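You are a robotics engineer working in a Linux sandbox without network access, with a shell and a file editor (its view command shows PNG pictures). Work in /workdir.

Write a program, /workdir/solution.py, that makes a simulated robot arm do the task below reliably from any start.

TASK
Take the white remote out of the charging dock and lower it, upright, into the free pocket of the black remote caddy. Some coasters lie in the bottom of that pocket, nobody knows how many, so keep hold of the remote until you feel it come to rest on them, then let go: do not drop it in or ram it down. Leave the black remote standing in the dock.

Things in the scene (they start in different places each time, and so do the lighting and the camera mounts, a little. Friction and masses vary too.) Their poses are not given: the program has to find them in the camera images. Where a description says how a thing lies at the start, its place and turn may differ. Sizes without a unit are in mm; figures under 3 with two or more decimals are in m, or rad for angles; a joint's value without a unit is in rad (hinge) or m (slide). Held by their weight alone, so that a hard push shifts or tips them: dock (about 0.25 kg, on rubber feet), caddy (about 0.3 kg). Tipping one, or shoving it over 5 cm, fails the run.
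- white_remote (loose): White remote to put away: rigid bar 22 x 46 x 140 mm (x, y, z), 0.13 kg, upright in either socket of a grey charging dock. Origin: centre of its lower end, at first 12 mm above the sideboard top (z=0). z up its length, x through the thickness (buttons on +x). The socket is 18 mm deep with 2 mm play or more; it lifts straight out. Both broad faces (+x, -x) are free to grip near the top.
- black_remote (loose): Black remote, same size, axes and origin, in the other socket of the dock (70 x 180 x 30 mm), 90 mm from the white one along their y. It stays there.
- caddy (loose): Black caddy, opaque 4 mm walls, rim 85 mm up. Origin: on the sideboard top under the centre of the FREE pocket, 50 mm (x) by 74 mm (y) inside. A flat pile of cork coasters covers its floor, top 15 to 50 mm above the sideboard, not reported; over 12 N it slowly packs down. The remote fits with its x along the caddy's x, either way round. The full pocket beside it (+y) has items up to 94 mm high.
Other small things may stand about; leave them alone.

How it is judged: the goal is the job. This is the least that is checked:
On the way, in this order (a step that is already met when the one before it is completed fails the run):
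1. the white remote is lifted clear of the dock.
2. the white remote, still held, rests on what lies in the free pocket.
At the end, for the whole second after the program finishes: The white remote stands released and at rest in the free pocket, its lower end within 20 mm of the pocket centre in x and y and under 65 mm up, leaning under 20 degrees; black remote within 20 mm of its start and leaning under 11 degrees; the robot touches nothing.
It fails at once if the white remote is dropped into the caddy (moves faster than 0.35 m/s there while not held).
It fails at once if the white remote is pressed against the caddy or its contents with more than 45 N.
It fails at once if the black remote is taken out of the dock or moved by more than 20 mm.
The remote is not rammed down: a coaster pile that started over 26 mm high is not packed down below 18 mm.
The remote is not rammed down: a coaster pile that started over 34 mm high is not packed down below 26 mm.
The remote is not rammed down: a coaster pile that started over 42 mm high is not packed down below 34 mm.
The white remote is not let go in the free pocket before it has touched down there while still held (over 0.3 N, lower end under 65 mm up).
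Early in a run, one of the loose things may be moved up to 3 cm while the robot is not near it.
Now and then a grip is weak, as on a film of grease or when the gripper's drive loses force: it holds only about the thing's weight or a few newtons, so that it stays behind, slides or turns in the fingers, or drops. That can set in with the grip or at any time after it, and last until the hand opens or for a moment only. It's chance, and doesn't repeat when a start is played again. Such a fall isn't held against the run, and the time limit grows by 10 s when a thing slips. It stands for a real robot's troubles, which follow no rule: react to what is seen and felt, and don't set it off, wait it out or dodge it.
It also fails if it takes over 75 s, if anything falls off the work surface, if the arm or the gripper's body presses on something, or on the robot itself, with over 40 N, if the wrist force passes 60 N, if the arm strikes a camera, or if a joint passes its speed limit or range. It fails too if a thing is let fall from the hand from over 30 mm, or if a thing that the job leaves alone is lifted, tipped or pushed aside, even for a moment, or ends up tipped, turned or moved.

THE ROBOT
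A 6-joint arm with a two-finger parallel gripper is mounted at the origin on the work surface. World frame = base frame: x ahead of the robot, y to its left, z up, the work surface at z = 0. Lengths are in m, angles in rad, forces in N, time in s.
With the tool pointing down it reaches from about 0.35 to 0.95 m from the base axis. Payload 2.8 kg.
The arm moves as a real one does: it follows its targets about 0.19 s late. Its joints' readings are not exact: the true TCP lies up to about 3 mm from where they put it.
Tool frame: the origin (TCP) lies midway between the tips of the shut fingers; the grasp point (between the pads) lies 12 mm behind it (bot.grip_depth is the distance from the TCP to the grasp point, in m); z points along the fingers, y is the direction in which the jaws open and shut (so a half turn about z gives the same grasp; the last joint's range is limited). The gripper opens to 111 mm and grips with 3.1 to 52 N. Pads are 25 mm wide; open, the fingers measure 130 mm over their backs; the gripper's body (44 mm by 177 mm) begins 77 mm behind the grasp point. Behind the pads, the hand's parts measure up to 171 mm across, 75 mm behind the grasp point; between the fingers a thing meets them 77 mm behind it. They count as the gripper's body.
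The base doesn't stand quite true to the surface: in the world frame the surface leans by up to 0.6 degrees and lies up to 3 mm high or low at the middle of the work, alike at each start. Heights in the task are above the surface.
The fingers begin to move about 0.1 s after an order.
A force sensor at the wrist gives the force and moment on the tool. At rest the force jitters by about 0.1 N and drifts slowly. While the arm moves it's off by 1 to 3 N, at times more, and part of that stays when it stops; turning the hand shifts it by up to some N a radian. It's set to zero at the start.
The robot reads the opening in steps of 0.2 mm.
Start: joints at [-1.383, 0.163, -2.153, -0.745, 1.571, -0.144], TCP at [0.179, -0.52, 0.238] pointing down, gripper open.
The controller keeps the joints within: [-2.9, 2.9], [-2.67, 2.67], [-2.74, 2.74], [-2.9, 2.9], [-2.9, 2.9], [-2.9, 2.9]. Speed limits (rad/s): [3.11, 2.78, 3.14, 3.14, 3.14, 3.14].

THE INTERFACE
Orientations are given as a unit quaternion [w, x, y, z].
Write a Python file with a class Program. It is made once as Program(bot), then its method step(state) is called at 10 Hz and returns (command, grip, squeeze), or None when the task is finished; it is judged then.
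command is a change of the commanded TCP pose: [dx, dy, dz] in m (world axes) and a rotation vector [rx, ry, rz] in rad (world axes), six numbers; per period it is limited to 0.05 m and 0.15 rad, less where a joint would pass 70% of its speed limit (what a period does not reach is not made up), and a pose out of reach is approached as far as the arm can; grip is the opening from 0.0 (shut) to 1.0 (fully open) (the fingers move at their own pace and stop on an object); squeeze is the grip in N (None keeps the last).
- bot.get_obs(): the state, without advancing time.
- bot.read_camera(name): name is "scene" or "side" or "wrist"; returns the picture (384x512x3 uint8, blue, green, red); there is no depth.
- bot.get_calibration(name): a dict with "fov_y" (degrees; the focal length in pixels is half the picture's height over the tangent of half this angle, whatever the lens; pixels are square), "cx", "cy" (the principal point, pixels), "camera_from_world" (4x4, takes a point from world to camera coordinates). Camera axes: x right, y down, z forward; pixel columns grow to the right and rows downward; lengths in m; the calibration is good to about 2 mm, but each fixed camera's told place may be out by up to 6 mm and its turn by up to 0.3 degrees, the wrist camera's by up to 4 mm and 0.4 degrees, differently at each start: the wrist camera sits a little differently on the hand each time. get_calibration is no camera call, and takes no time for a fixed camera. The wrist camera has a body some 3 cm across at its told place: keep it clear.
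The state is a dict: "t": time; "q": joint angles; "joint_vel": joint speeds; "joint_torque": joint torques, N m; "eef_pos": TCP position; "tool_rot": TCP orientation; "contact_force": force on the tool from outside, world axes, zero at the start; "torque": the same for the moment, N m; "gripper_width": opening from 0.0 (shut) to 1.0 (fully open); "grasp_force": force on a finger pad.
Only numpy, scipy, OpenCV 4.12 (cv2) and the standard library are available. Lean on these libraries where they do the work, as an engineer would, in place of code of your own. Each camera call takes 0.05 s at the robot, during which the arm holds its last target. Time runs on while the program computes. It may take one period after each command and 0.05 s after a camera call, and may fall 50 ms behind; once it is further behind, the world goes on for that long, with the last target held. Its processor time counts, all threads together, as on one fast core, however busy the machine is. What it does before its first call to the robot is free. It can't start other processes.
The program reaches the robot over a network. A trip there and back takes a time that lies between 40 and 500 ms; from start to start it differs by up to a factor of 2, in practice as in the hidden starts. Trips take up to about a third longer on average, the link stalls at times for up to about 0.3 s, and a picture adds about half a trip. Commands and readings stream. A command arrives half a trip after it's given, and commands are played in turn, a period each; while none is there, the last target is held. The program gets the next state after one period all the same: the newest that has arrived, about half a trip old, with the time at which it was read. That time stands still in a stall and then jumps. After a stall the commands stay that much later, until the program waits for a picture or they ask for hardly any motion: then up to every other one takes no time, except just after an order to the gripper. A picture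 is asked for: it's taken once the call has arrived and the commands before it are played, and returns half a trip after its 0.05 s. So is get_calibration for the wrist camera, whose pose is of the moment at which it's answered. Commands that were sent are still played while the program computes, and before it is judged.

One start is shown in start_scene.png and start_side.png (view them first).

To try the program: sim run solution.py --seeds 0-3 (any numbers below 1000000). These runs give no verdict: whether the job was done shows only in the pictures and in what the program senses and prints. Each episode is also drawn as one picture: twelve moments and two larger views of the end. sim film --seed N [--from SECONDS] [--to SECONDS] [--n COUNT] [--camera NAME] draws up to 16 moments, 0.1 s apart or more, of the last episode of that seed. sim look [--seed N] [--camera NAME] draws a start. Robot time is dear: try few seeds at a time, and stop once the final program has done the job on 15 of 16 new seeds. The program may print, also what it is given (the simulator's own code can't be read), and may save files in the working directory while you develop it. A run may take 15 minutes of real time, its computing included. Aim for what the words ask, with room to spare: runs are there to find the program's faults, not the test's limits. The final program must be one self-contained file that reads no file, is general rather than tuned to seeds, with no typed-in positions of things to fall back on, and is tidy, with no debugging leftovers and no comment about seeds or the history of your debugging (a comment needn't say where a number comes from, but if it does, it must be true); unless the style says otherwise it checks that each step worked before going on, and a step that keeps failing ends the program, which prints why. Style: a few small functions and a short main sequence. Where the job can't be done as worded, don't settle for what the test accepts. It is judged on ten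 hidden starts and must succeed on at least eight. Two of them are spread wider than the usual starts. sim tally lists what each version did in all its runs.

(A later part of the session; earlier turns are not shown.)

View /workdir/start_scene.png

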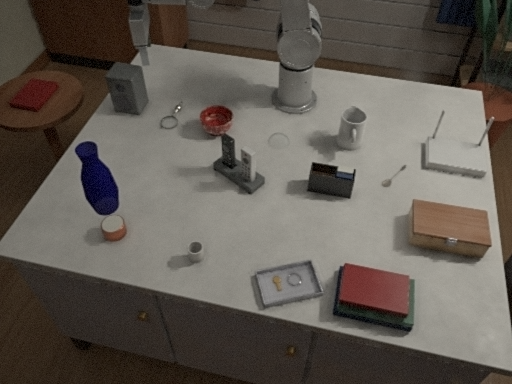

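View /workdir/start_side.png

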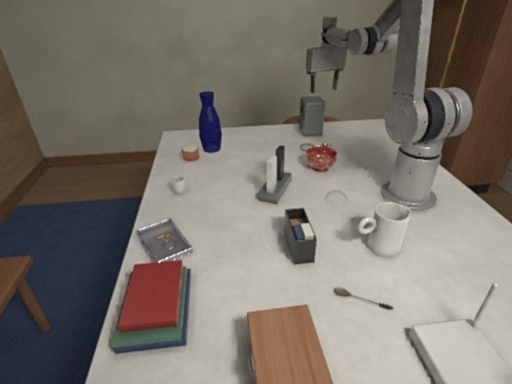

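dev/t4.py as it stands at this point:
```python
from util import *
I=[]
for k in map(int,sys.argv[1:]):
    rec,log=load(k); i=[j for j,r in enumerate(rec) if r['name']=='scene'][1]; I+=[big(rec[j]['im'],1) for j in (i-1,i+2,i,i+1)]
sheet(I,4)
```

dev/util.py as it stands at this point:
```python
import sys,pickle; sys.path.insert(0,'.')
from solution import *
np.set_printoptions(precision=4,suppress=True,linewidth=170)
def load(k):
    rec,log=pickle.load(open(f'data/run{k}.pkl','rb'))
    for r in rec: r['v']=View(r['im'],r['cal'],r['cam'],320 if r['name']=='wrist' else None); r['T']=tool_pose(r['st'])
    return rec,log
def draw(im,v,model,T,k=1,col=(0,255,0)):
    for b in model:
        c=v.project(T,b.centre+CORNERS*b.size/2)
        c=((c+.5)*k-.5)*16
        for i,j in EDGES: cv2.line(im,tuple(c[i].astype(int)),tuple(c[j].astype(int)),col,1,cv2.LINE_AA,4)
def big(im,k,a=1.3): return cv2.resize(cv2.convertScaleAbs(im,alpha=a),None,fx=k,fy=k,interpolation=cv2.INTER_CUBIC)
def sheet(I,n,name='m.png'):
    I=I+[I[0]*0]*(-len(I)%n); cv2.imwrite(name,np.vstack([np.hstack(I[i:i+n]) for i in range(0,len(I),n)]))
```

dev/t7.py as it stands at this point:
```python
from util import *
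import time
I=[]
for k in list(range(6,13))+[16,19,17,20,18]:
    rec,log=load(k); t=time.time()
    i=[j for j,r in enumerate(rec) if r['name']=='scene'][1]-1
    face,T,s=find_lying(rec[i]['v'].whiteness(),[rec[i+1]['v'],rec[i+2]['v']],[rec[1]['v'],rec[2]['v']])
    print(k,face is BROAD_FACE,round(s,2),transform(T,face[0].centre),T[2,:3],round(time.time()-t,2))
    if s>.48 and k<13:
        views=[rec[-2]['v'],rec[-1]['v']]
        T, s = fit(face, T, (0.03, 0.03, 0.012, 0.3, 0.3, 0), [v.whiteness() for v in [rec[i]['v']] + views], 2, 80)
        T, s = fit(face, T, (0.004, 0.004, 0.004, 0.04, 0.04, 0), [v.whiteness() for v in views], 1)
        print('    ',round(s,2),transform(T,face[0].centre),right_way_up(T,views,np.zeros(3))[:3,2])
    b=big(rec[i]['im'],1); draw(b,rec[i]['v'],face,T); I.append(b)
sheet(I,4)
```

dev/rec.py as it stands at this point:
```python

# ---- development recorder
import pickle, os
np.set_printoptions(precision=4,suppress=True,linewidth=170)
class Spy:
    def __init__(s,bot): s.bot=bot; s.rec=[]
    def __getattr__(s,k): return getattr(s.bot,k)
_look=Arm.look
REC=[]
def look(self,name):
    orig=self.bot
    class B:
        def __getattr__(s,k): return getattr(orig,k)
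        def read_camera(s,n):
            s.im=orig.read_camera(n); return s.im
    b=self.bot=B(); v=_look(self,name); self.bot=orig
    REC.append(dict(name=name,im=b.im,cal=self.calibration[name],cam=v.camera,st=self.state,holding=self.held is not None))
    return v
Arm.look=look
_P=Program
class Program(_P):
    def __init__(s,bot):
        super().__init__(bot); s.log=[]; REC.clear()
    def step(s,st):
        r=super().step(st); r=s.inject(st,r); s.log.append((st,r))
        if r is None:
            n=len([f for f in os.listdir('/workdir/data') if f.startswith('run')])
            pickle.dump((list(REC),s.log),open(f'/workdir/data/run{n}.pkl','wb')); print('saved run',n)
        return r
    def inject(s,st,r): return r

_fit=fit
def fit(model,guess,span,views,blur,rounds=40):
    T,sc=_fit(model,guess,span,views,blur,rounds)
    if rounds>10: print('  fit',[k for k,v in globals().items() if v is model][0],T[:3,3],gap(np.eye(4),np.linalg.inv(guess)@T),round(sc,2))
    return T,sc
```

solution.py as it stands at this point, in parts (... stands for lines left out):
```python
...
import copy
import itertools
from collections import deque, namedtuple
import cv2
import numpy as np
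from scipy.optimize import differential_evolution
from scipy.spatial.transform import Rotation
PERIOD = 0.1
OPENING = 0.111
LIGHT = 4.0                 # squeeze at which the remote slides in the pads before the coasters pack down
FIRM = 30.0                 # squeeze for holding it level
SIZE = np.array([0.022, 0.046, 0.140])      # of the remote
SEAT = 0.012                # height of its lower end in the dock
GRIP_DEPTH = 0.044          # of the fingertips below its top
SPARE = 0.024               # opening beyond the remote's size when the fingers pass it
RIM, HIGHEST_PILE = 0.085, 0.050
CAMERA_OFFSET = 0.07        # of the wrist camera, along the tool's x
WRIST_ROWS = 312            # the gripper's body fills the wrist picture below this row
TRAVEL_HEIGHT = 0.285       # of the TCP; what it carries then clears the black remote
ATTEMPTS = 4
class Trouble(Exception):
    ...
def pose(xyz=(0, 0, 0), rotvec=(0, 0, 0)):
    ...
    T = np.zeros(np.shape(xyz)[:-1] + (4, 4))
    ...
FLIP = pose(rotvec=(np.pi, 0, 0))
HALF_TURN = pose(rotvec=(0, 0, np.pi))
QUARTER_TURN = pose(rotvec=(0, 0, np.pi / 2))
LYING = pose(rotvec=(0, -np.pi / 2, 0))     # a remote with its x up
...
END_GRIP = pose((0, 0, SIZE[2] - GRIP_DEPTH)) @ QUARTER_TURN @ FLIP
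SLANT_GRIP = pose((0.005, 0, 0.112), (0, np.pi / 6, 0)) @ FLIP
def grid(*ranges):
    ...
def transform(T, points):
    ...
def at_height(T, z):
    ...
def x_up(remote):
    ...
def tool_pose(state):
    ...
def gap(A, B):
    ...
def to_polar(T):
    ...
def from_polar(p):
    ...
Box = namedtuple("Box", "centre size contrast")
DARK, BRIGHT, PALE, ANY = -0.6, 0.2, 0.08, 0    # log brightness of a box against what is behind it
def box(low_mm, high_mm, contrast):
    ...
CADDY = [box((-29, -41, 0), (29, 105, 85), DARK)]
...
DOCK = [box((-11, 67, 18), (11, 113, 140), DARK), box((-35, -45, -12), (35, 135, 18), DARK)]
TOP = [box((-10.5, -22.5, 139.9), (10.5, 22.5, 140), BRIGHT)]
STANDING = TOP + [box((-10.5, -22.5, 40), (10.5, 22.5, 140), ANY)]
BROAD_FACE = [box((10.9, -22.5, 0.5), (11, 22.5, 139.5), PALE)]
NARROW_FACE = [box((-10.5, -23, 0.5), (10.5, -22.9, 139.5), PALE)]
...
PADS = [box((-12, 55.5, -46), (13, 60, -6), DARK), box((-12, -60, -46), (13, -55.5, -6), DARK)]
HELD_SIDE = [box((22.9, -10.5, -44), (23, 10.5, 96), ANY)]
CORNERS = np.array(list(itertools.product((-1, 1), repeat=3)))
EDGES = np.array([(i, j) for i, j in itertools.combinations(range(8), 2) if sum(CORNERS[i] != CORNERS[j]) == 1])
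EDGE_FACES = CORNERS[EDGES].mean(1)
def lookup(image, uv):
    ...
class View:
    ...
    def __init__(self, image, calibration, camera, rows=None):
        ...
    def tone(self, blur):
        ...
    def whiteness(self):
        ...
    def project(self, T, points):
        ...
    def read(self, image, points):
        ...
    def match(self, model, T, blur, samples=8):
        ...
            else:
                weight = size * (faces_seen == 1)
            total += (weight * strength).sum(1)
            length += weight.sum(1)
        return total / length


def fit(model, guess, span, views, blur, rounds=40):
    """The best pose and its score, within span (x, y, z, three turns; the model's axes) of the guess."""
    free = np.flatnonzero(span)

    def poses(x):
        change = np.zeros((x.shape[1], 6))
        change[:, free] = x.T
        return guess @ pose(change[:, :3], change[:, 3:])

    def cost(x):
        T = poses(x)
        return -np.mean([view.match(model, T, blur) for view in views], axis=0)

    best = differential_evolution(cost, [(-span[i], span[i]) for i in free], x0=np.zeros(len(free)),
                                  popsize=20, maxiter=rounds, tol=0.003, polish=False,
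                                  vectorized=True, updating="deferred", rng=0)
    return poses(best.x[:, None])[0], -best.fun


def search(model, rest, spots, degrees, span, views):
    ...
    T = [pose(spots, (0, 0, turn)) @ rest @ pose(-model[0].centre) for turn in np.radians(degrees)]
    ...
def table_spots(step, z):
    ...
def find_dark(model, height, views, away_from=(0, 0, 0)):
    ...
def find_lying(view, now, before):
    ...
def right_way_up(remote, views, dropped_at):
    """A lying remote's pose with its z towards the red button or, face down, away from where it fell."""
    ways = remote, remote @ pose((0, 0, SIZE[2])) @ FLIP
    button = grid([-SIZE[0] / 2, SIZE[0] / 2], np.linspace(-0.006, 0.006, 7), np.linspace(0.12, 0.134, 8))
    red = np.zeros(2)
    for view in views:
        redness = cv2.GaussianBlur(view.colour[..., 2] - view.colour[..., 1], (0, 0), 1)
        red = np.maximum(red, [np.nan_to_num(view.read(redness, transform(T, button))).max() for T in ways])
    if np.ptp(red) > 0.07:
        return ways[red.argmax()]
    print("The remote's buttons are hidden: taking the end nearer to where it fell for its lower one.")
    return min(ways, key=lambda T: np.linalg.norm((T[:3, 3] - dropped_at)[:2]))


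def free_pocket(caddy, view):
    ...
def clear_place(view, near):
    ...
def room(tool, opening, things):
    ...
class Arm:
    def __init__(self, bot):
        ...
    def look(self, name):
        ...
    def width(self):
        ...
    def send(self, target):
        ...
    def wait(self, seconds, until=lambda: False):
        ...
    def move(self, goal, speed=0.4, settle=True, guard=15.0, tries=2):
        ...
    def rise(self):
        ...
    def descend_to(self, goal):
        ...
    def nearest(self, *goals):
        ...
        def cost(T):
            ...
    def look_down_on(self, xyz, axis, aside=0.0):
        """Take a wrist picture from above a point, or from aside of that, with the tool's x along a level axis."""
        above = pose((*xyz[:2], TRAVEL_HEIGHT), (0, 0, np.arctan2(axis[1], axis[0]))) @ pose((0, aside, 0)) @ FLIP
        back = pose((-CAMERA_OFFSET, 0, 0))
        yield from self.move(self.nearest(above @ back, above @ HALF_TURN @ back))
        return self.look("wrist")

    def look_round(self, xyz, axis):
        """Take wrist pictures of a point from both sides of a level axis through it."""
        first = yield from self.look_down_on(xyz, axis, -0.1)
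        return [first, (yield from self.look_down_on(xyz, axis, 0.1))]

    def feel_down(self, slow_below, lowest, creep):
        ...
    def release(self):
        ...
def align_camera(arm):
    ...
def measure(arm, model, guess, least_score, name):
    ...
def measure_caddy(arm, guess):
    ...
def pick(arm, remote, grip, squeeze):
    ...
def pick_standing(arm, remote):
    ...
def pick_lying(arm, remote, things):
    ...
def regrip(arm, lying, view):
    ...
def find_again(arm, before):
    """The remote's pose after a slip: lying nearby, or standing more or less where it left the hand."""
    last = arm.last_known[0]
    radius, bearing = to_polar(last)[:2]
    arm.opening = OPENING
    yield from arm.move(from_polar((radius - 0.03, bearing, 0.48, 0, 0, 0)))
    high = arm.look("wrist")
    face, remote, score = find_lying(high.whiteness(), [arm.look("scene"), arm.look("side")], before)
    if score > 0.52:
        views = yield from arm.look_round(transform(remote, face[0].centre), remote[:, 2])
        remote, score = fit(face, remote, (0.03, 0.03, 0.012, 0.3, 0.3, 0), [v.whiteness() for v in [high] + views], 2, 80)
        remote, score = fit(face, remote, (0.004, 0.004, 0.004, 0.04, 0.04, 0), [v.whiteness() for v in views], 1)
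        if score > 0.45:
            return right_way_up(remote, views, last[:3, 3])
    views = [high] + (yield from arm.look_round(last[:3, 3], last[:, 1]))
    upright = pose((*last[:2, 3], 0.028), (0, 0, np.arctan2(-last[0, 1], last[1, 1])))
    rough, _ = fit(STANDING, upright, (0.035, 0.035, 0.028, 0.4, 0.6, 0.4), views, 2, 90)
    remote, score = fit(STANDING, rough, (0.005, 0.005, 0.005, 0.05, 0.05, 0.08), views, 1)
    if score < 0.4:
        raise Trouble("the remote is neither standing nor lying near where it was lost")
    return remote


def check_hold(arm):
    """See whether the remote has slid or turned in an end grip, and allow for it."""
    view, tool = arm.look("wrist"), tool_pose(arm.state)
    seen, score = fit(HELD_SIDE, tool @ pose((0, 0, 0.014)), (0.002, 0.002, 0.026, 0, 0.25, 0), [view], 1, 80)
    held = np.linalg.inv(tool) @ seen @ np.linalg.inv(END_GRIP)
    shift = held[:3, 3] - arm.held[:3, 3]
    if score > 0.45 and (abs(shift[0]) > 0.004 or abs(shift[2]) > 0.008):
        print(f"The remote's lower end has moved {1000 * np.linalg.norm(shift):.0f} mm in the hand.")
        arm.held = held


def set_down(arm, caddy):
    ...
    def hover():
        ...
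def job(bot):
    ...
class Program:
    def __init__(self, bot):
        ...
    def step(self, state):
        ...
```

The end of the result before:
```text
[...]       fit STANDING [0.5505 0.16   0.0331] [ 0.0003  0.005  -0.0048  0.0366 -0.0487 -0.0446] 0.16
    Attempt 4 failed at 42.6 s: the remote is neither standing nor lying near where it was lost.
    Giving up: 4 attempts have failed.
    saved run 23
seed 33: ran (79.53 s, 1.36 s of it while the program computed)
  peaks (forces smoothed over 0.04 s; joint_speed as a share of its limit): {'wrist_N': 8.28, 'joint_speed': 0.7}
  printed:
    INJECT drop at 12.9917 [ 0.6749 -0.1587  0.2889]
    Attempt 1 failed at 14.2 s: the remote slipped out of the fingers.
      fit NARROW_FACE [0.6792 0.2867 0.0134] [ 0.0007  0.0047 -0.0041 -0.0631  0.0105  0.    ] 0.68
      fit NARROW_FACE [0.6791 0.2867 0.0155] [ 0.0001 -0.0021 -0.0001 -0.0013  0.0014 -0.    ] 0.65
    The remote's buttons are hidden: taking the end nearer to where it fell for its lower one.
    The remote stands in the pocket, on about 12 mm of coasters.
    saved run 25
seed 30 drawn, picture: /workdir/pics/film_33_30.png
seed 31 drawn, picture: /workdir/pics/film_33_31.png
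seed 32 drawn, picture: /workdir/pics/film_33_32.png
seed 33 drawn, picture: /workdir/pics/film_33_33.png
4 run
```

```bash
cd /workdir; python3 dev/t4.py 24 23 25; sim film --seed 30 --from 30 --to 36 --n 12 --camera wrist
```

View /workdir/m.png

View /workdir/pics/film_33_30.png

View /workdir/pics/film_33_33.png

```text
picture: /workdir/pics/part_4_30.png
```

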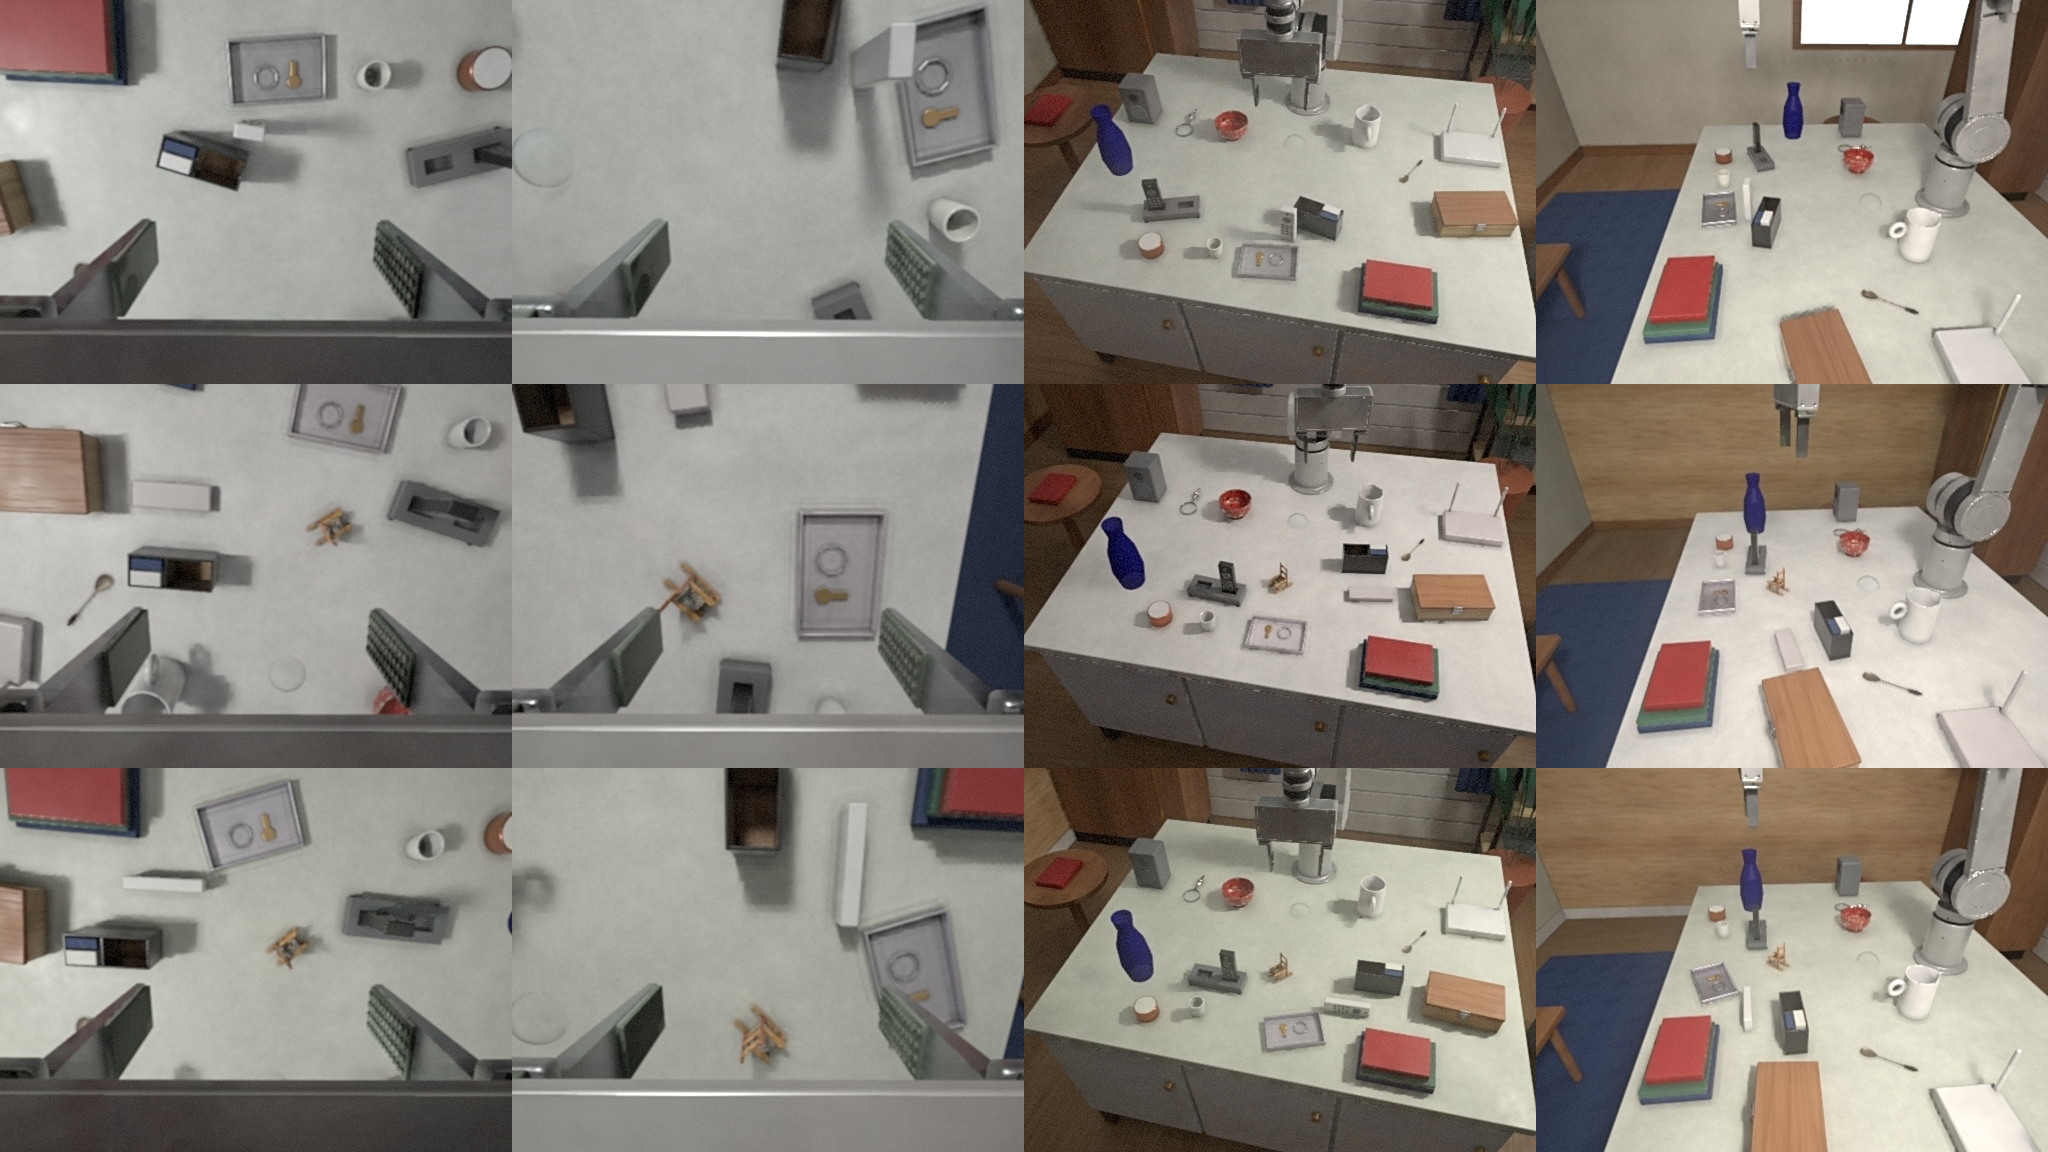

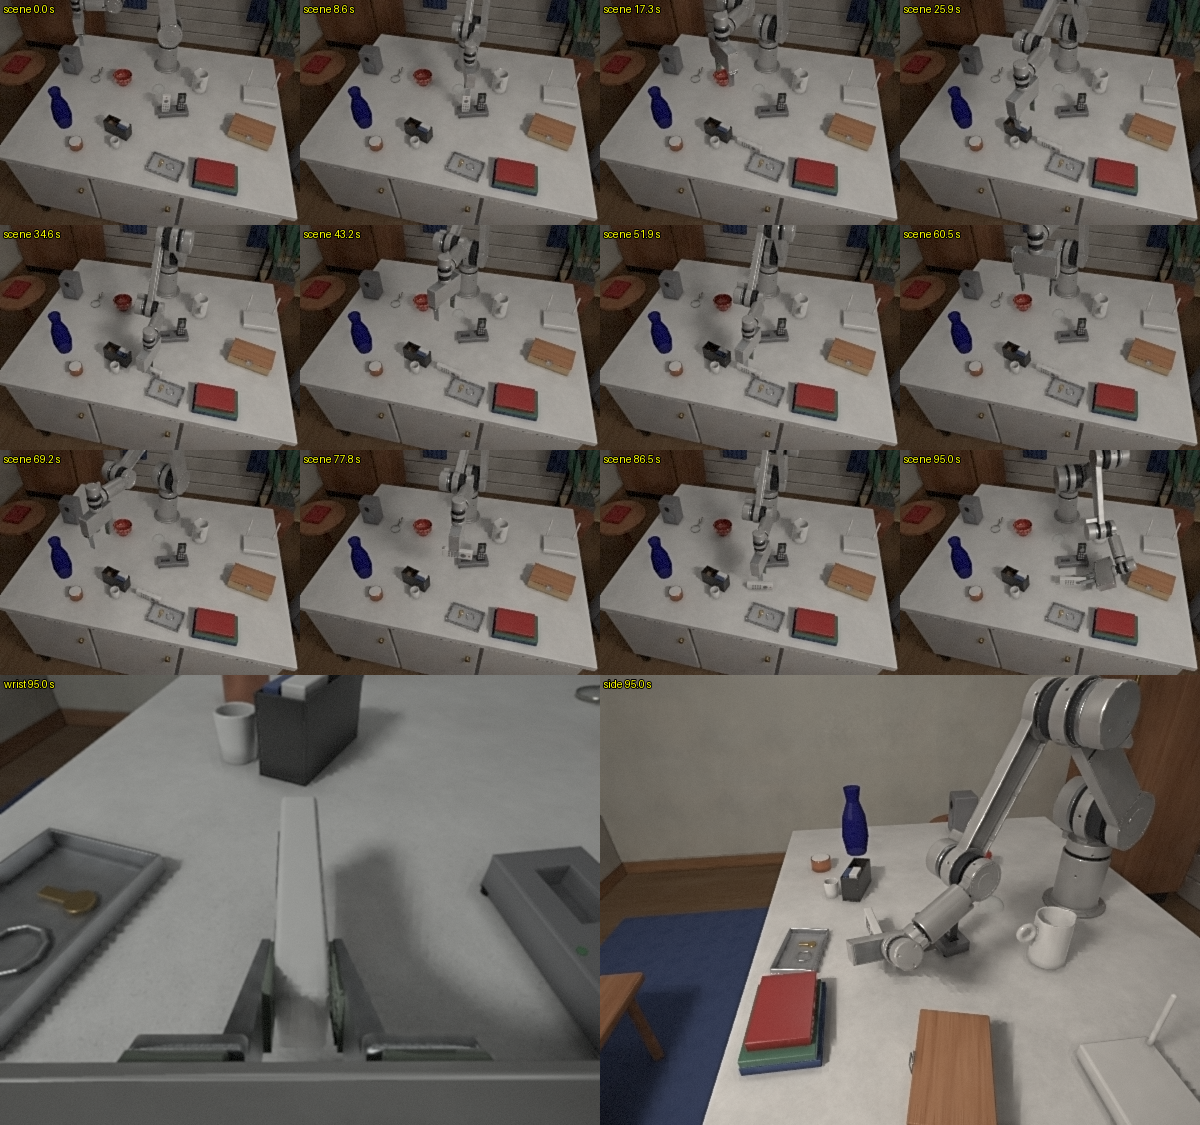

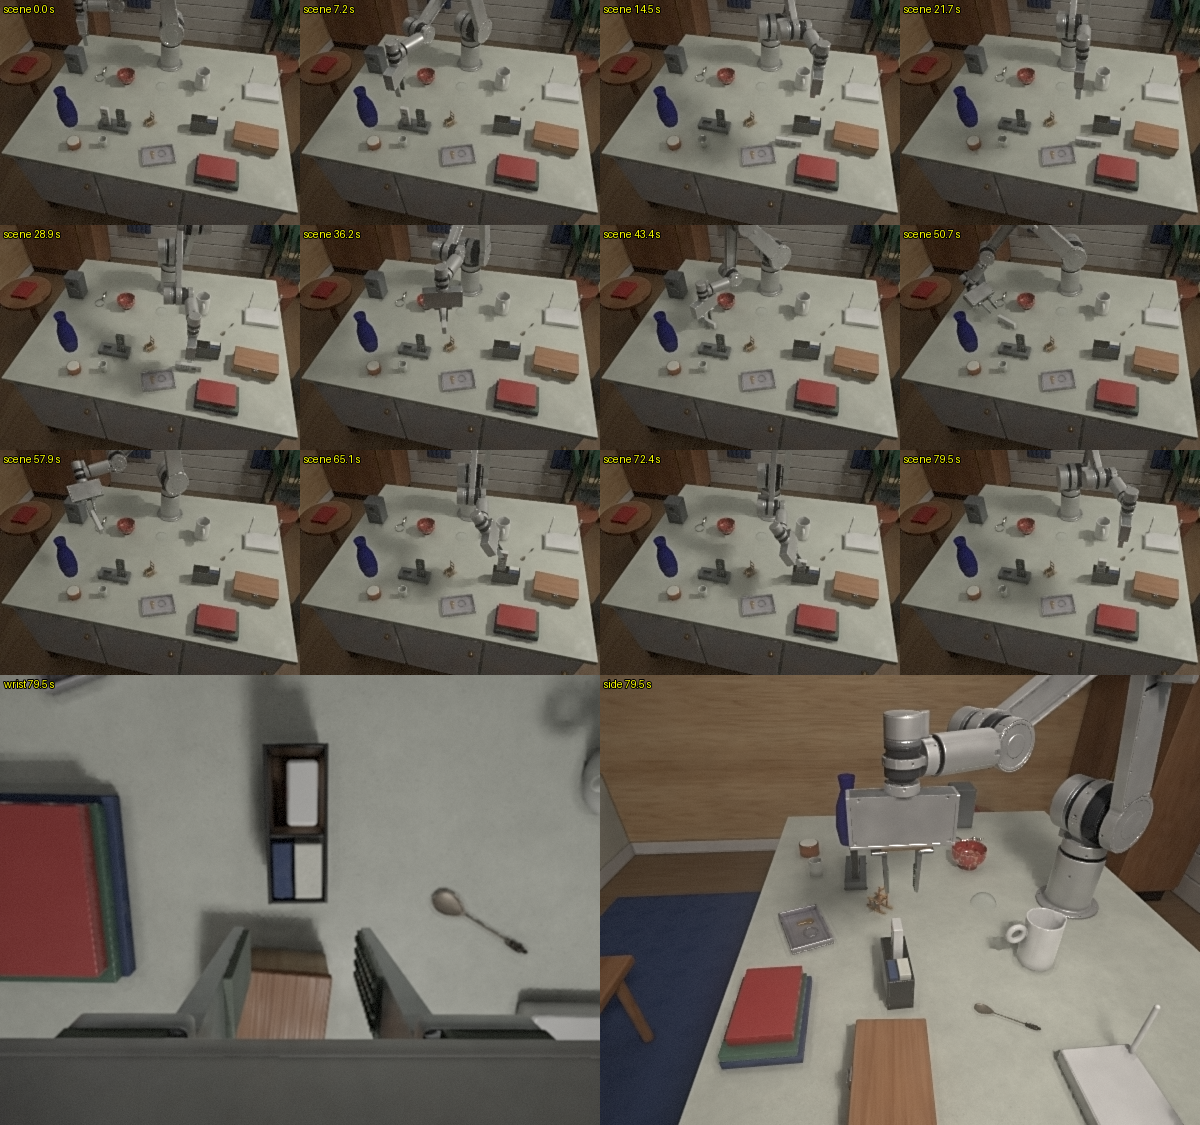

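```bash
cd /workdir; sim tally | tail -12; cat > dev/t7.py <<'E'
from util import *
import time,solution
for name in ('BROAD_FACE','NARROW_FACE'):
    getattr(solution,name)[0]=getattr(solution,name)[0]._replace(contrast=ANY)
I=[]
for k in list(range(6,13))+[16,19,17,20,18,21,22,23,24,25]:
    rec,log=load(k); t=time.time()
    i=[j for j,r in enumerate(rec) if r['name']=='scene'][1]-1
    face,T,s=find_lying(rec[i]['v'].whiteness(),[rec[i+1]['v'],rec[i+2]['v']],[rec[1]['v'],rec[2]['v']])
    print(k,face is BROAD_FACE,round(s,2),transform(T,face[0].centre),round(time.time()-t,2))
    if k<13 or k in (21,22,24,25):
        views=[rec[i+3]['v'],rec[i+4]['v']]
        T, s = fit(face, T, (0.03, 0.03, 0.012, 0.3, 0.3, 0), [v.whiteness() for v in [rec[i]['v']] + views], 2, 80)
        T, s = fit(face, T, (0.004, 0.004, 0.004, 0.04, 0.04, 0), [v.whiteness() for v in views], 1)
        print('       ',round(s,2),transform(T,face[0].centre),T[:3,2])
    b=big(rec[i]['im'],1); draw(b,rec[i]['v'],face,T); I.append(b[:300,60:460])
sheet(I,5)
rec,log=load(25); J=[big(rec[j]['im'],3)[:600,700:1300] if j==7 else big(rec[j]['im'],3)[:600,200:800] for j in (7,8)]
rec,log=load(24); J+=[big(rec[j]['im'],1.5)[:576,:768] for j in (9,10)]
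cv2.imwrite('z.png',np.vstack([np.hstack(J[:2]+[np.zeros((600,336,3),np.uint8)]),np.hstack(J[2:])]))
E
python3 dev/t7.py
```

View /workdir/m.png

View /workdir/z.png

```text
version 1, dev/probe.py: 1 runs, on seeds 0; peak wrist force 2 N, highest fall 0 mm, largest shift of a thing to be left alone 0 mm
version 2, dev/proto.py: 2 runs, on seeds 1-2; peak wrist force 14 N, highest fall 0 mm, largest shift of a thing to be left alone 1 mm
version 3, dev/run.py: 6 runs, on seeds 3-8; peak wrist force 13 N, highest fall 0 mm, largest shift of a thing to be left alone 1 mm
version 4, dev/drop.py: 8 runs, on seeds 10-17; peak wrist force 16 N, highest fall 156 mm, largest shift of a thing to be left alone 2 mm
version 5, dev/run.py: 4 runs, on seeds 18-21; peak wrist force 8 N, highest fall 0 mm, largest shift of a thing to be left alone 0 mm
version 6, dev/drop.py: 4 runs, on seeds 22-25; peak wrist force 7 N, highest fall 150 mm, largest shift of a thing to be left alone 24 mm
version 7, dev/drop.py: 4 runs, on seeds 22-25; peak wrist force 63 N, highest fall 163 mm, largest shift of a thing to be left alone 47 mm
version 8, dev/drop.py: 4 runs, on seeds 30-33; peak wrist force 16 N, highest fall 156 mm, largest shift of a thing to be left alone 5 mm
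The program as it stands hasn't run.
6 False 0.44 [ 0.6257 -0.1313  0.0509] 0.43
        0.23 [ 0.6212 -0.1259  0.0836] [ 0.0802 -0.9529  0.2923]
7 False 0.49 [0.5367 0.243  0.0407] 0.52
        0.26 [0.5286 0.2349 0.0164] [-0.4684 -0.8833  0.0214]
8 True 0.53 [0.6819 0.1887 0.0211] 0.93
        0.55 [0.6822 0.1889 0.017 ] [-0.6949 -0.7179  0.0404]
9 False 0.61 [ 0.649  -0.1961  0.0414] 0.75
        0.58 [ 0.662  -0.188   0.0114] [-0.7766 -0.6184  0.1199]
10 False 0.45 [ 0.4099 -0.181   0.034 ] 0.89
        0.36 [ 0.4289 -0.1825  0.0292] [ 0.0884 -0.9339 -0.3465]
11 True 0.54 [ 0.4865 -0.2677  0.0248] 0.72
        0.5 [ 0.4838 -0.2673  0.0169] [ 0.5513 -0.8343  0.0039]
12 False 0.62 [0.4603 0.1386 0.0329] 0.73
        0.53 [0.4575 0.1387 0.0194] [ 0.1826 -0.9825  0.0376]
16 False 0.51 [ 0.6243 -0.1783  0.0437] 0.63
19 False 0.63 [0.5366 0.2499 0.0451] 1.05
17 False 0.52 [0.5697 0.306  0.0344] 0.99
20 True 0.64 [ 0.7009 -0.1584  0.023 ] 1.21
18 False 0.5 [0.6063 0.1003 0.0365] 0.86
21 True 0.58 [ 0.4138 -0.1902  0.0226] 0.98
        0.59 [ 0.4094 -0.1901  0.0179] [-0.8993 -0.4373  0.0035]
22 True 0.62 [0.6281 0.1086 0.0107] 1.36
        0.59 [0.6278 0.1065 0.0118] [ 0.0424 -0.9989 -0.02  ]
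23 False 0.55 [0.4768 0.2453 0.0333] 0.97
24 False 0.48 [ 0.7225 -0.0094  0.0482] 0.8
        0.31 [ 0.7052 -0.014   0.059 ] [ 0.027  -0.9899  0.1392]
25 False 0.62 [0.6825 0.2141 0.0448] 0.85
        0.52 [0.6812 0.2164 0.0381] [ 0.0257 -0.9994 -0.0233]
```

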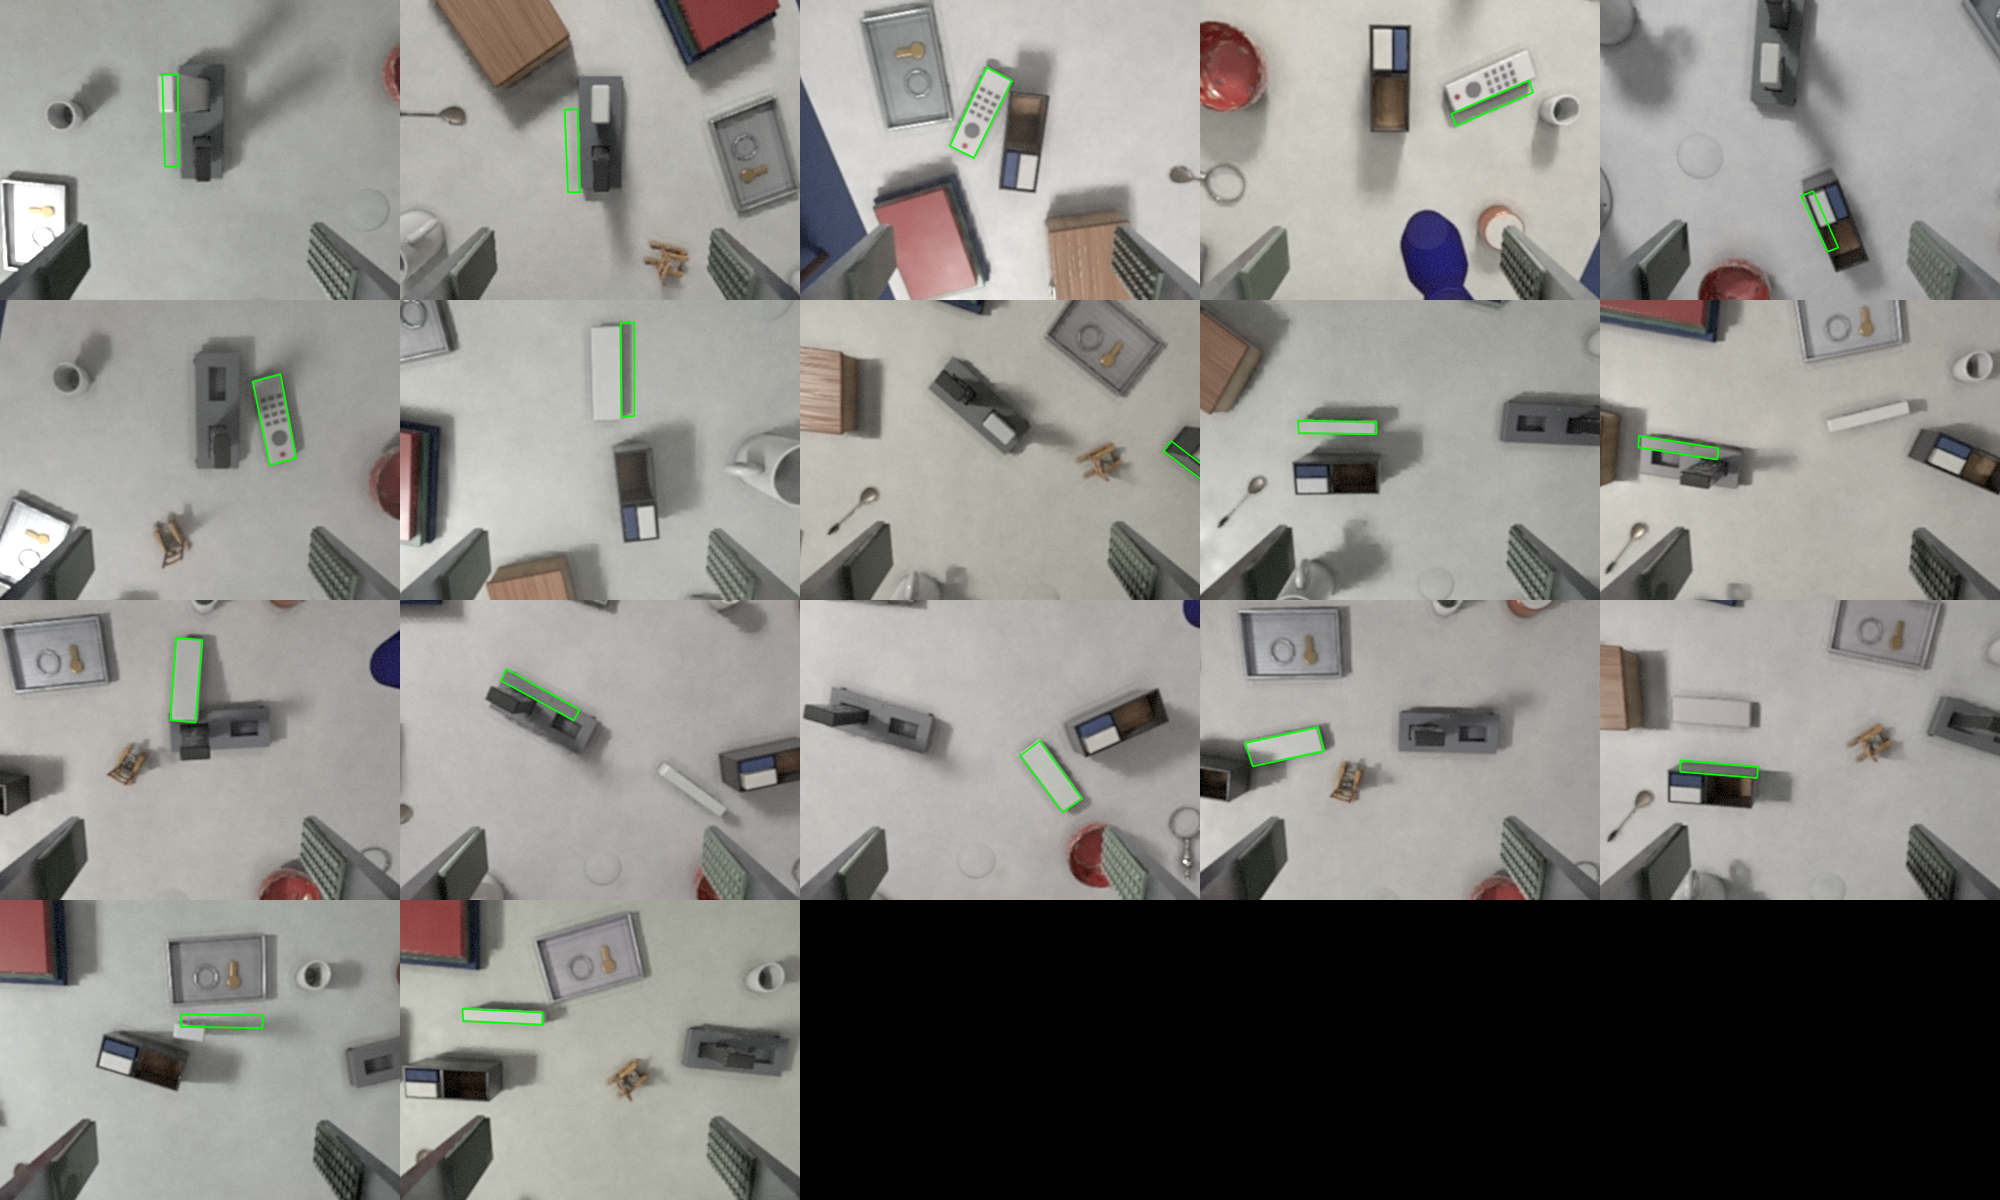

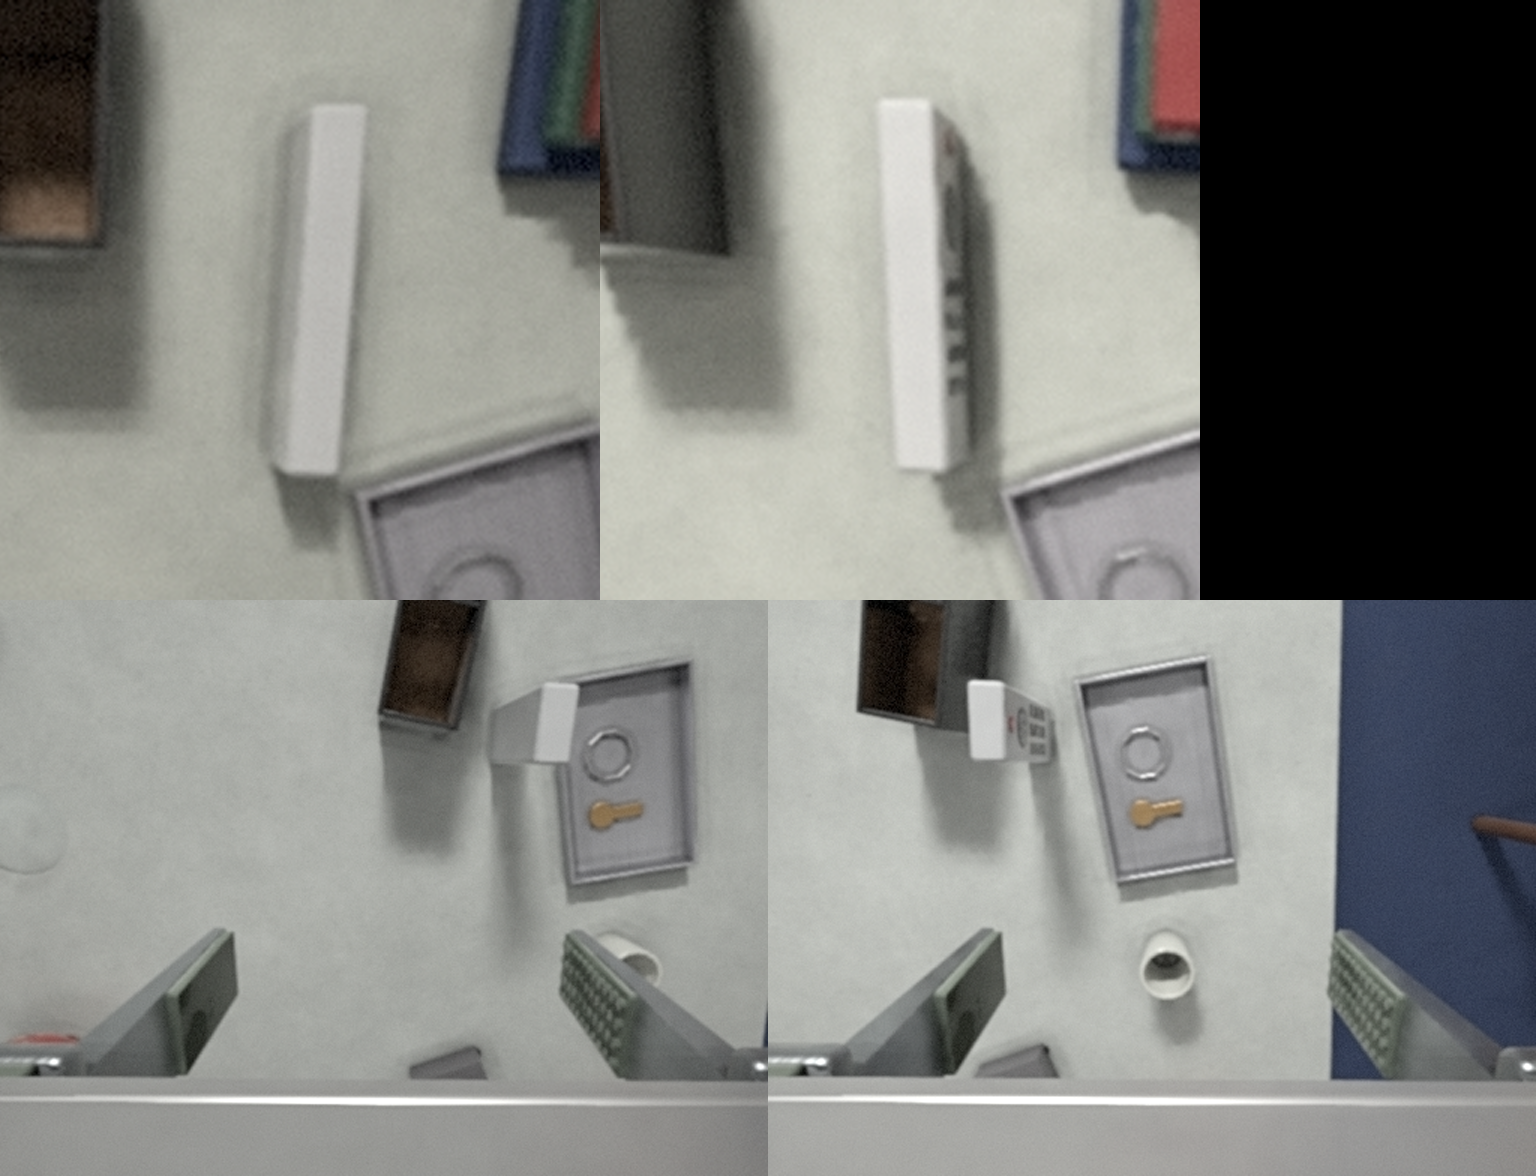

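```bash
cd /workdir; python3 - <<'E'
s=open('solution.py').read()
def rep(a,b):
    global s
    assert s.count(a)==1,a
    s=s.replace(a,b)
rep('''def fit(model, guess, span, views, blur, rounds=40):
    """The best pose and its score, within span (x, y, z, three turns; the model's axes) of the guess."""
    free = np.flatnonzero(span)
''','''def fit(model, guess, span, views, blur, rounds=40, pivot=None):
    """The best pose and its score, within span (shifts along, and turns about, the model's axes) of the guess."""
    free = np.flatnonzero(span)
    pivot = model[0].centre if pivot is None else np.array(pivot)
''')
rep("return guess @ pose(change[:, :3], change[:, 3:])","return guess @ pose(change[:, :3] + pivot, change[:, 3:]) @ pose(-pivot)")
rep("(0.002, 0.002, 0.026, 0, 0.25, 0), [view], 1, 80)","(0.002, 0.002, 0.026, 0, 0.25, 0), [view], 1, 80,\n                      pivot=(0, 0, -0.028))")
rep("(0.03, 0.03, 0.012, 0.3, 0.3, 0), [v.whiteness() for v in [high] + views], 2, 80)","(0.015, 0.015, 0.012, 0.3, 0.3, 0), [v.whiteness() for v in [high] + views], 2, 60)")
rep("upright = pose((*last[:2, 3], 0.028)","upright = pose((*last[:2, 3], 0.02)")
rep("(0.035, 0.035, 0.028, 0.4, 0.6, 0.4), views, 2, 90)","(0.07, 0.06, 0.04, 0.4, 0.6, 0.4), views, 2, 120)")
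rep("(0.005, 0.005, 0.005, 0.05, 0.05, 0.08), views, 1)","(0.003, 0.003, 0.005, 0.15, 0.15, 0.08), views, 1)")
rep('''        yield from self.move(self.nearest(above @ back, above @ HALF_TURN @ back))
''','''        goal = to_polar(self.nearest(above @ back, above @ HALF_TURN @ back))
        yield from self.move(from_polar(np.r_[np.clip(goal[0], 0.35, 0.9), goal[1:]]))
''')
rep("def look_round(self, xyz, axis):","def look_round(self, xyz, axis, aside):")
rep("look_down_on(xyz, axis, -0.1)","look_down_on(xyz, axis, -aside)"); rep("look_down_on(xyz, axis, 0.1)","look_down_on(xyz, axis, aside)")
rep("remote[:, 2])\n","remote[:, 2], 0.15)\n"); rep("last[:, 1]))","last[:, 1], 0.1))")
rep("np.ptp(red) > 0.07","np.ptp(red) > 0.04")
open('solution.py','w').write(s)
s=open('dev/rec.py').read().replace("rounds=40):","rounds=40,pivot=None):").replace("blur,rounds)\n","blur,rounds,pivot)\n"); open('dev/rec.py','w').write(s)
E
cat > dev/t10.py <<'E'
from util import *
import time
def stand(views,xy,yaw):
    t=time.time()
    up=pose((*xy,0.02),(0,0,yaw))
    r,s0=fit(STANDING,up,(0.07,0.06,0.04,0.4,0.6,0.4),views,2,120)
    r,s=fit(STANDING,r,(0.003,0.003,0.005,0.15,0.15,0.08),views,1)
    print(round(s0,2),round(s,2),r[:3,3],r[:3,2],round(time.time()-t,2)); return r
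I=[]
for k,idx,xy in ((24,(4,9,10),(0.627,0.03)),(24,(4,9,10),(0.62,0.0)),(6,(-5,-2,-1),(0.583,-0.171)),(7,(-5,-2,-1),(.6046,.2814)),(10,(-5,-2,-1),(.43,.076)),(16,(4,8,9),(.59,.184)),(9,(-5,-2,-1),(.52,-.16)),(23,(4,7,8),(.58,.12))):
    rec,log=load(k); V=[rec[i]['v'] for i in idx]; Tg=rec[idx[1]]['T']; 
    T=stand(V,xy,np.arctan2(Tg[1,0],Tg[0,0])+np.pi/2)
    b=big(rec[idx[1]]['im'],1); draw(b,V[1],STANDING,T); I.append(b)
sheet(I,4)
for k in (25,21,22):
    rec,log=load(k); face,T,s=find_lying(rec[4]['v'].whiteness(),[rec[5]['v'],rec[6]['v']],[rec[1]['v'],rec[2]['v']]); views=[rec[7]['v'],rec[8]['v']]
    T, s = fit(face, T, (0.015, 0.015, 0.012, 0.3, 0.3, 0), [v.whiteness() for v in [rec[4]['v']] + views], 2, 60)
    T, s = fit(face, T, (0.004, 0.004, 0.004, 0.04, 0.04, 0), [v.whiteness() for v in views], 1)
    print(k,s,right_way_up(T,views,np.zeros(3))[:3,2])
E
python3 dev/t10.py
```

View /workdir/m.png

```text
0.56 0.52 [ 0.6771  0.0429 -0.0043] [ 0.1108 -0.0194  0.9937] 0.36
0.56 0.52 [ 0.6771  0.0428 -0.0041] [ 0.1103 -0.0194  0.9937] 0.37
0.53 0.5 [ 0.5718 -0.1782  0.0161] [0.391  0.0933 0.9156] 0.37
0.58 0.54 [0.6013 0.2821 0.0019] [0.0241 0.0046 0.9997] 0.31
0.53 0.48 [0.4241 0.0753 0.0096] [0.0445 0.0231 0.9987] 0.36
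0.6 0.56 [0.5893 0.1812 0.0062] [0.009  0.0182 0.9998] 0.35
0.56 0.51 [ 0.4493 -0.1707 -0.0031] [ 0.2856 -0.0169  0.9582] 0.58
0.26 0.21 [0.4884 0.1439 0.0037] [0.278  0.2655 0.9232] 0.62
The remote's buttons are hidden: taking the end nearer to where it fell for its lower one.
25 0.6471141352675414 [-0.0256  0.9996  0.0147]
The remote's buttons are hidden: taking the end nearer to where it fell for its lower one.
21 0.7125237734305393 [ 0.8988  0.4382 -0.0097]
The remote's buttons are hidden: taking the end nearer to where it fell for its lower one.
22 0.7138405720066178 [-0.0421  0.999   0.0115]
```

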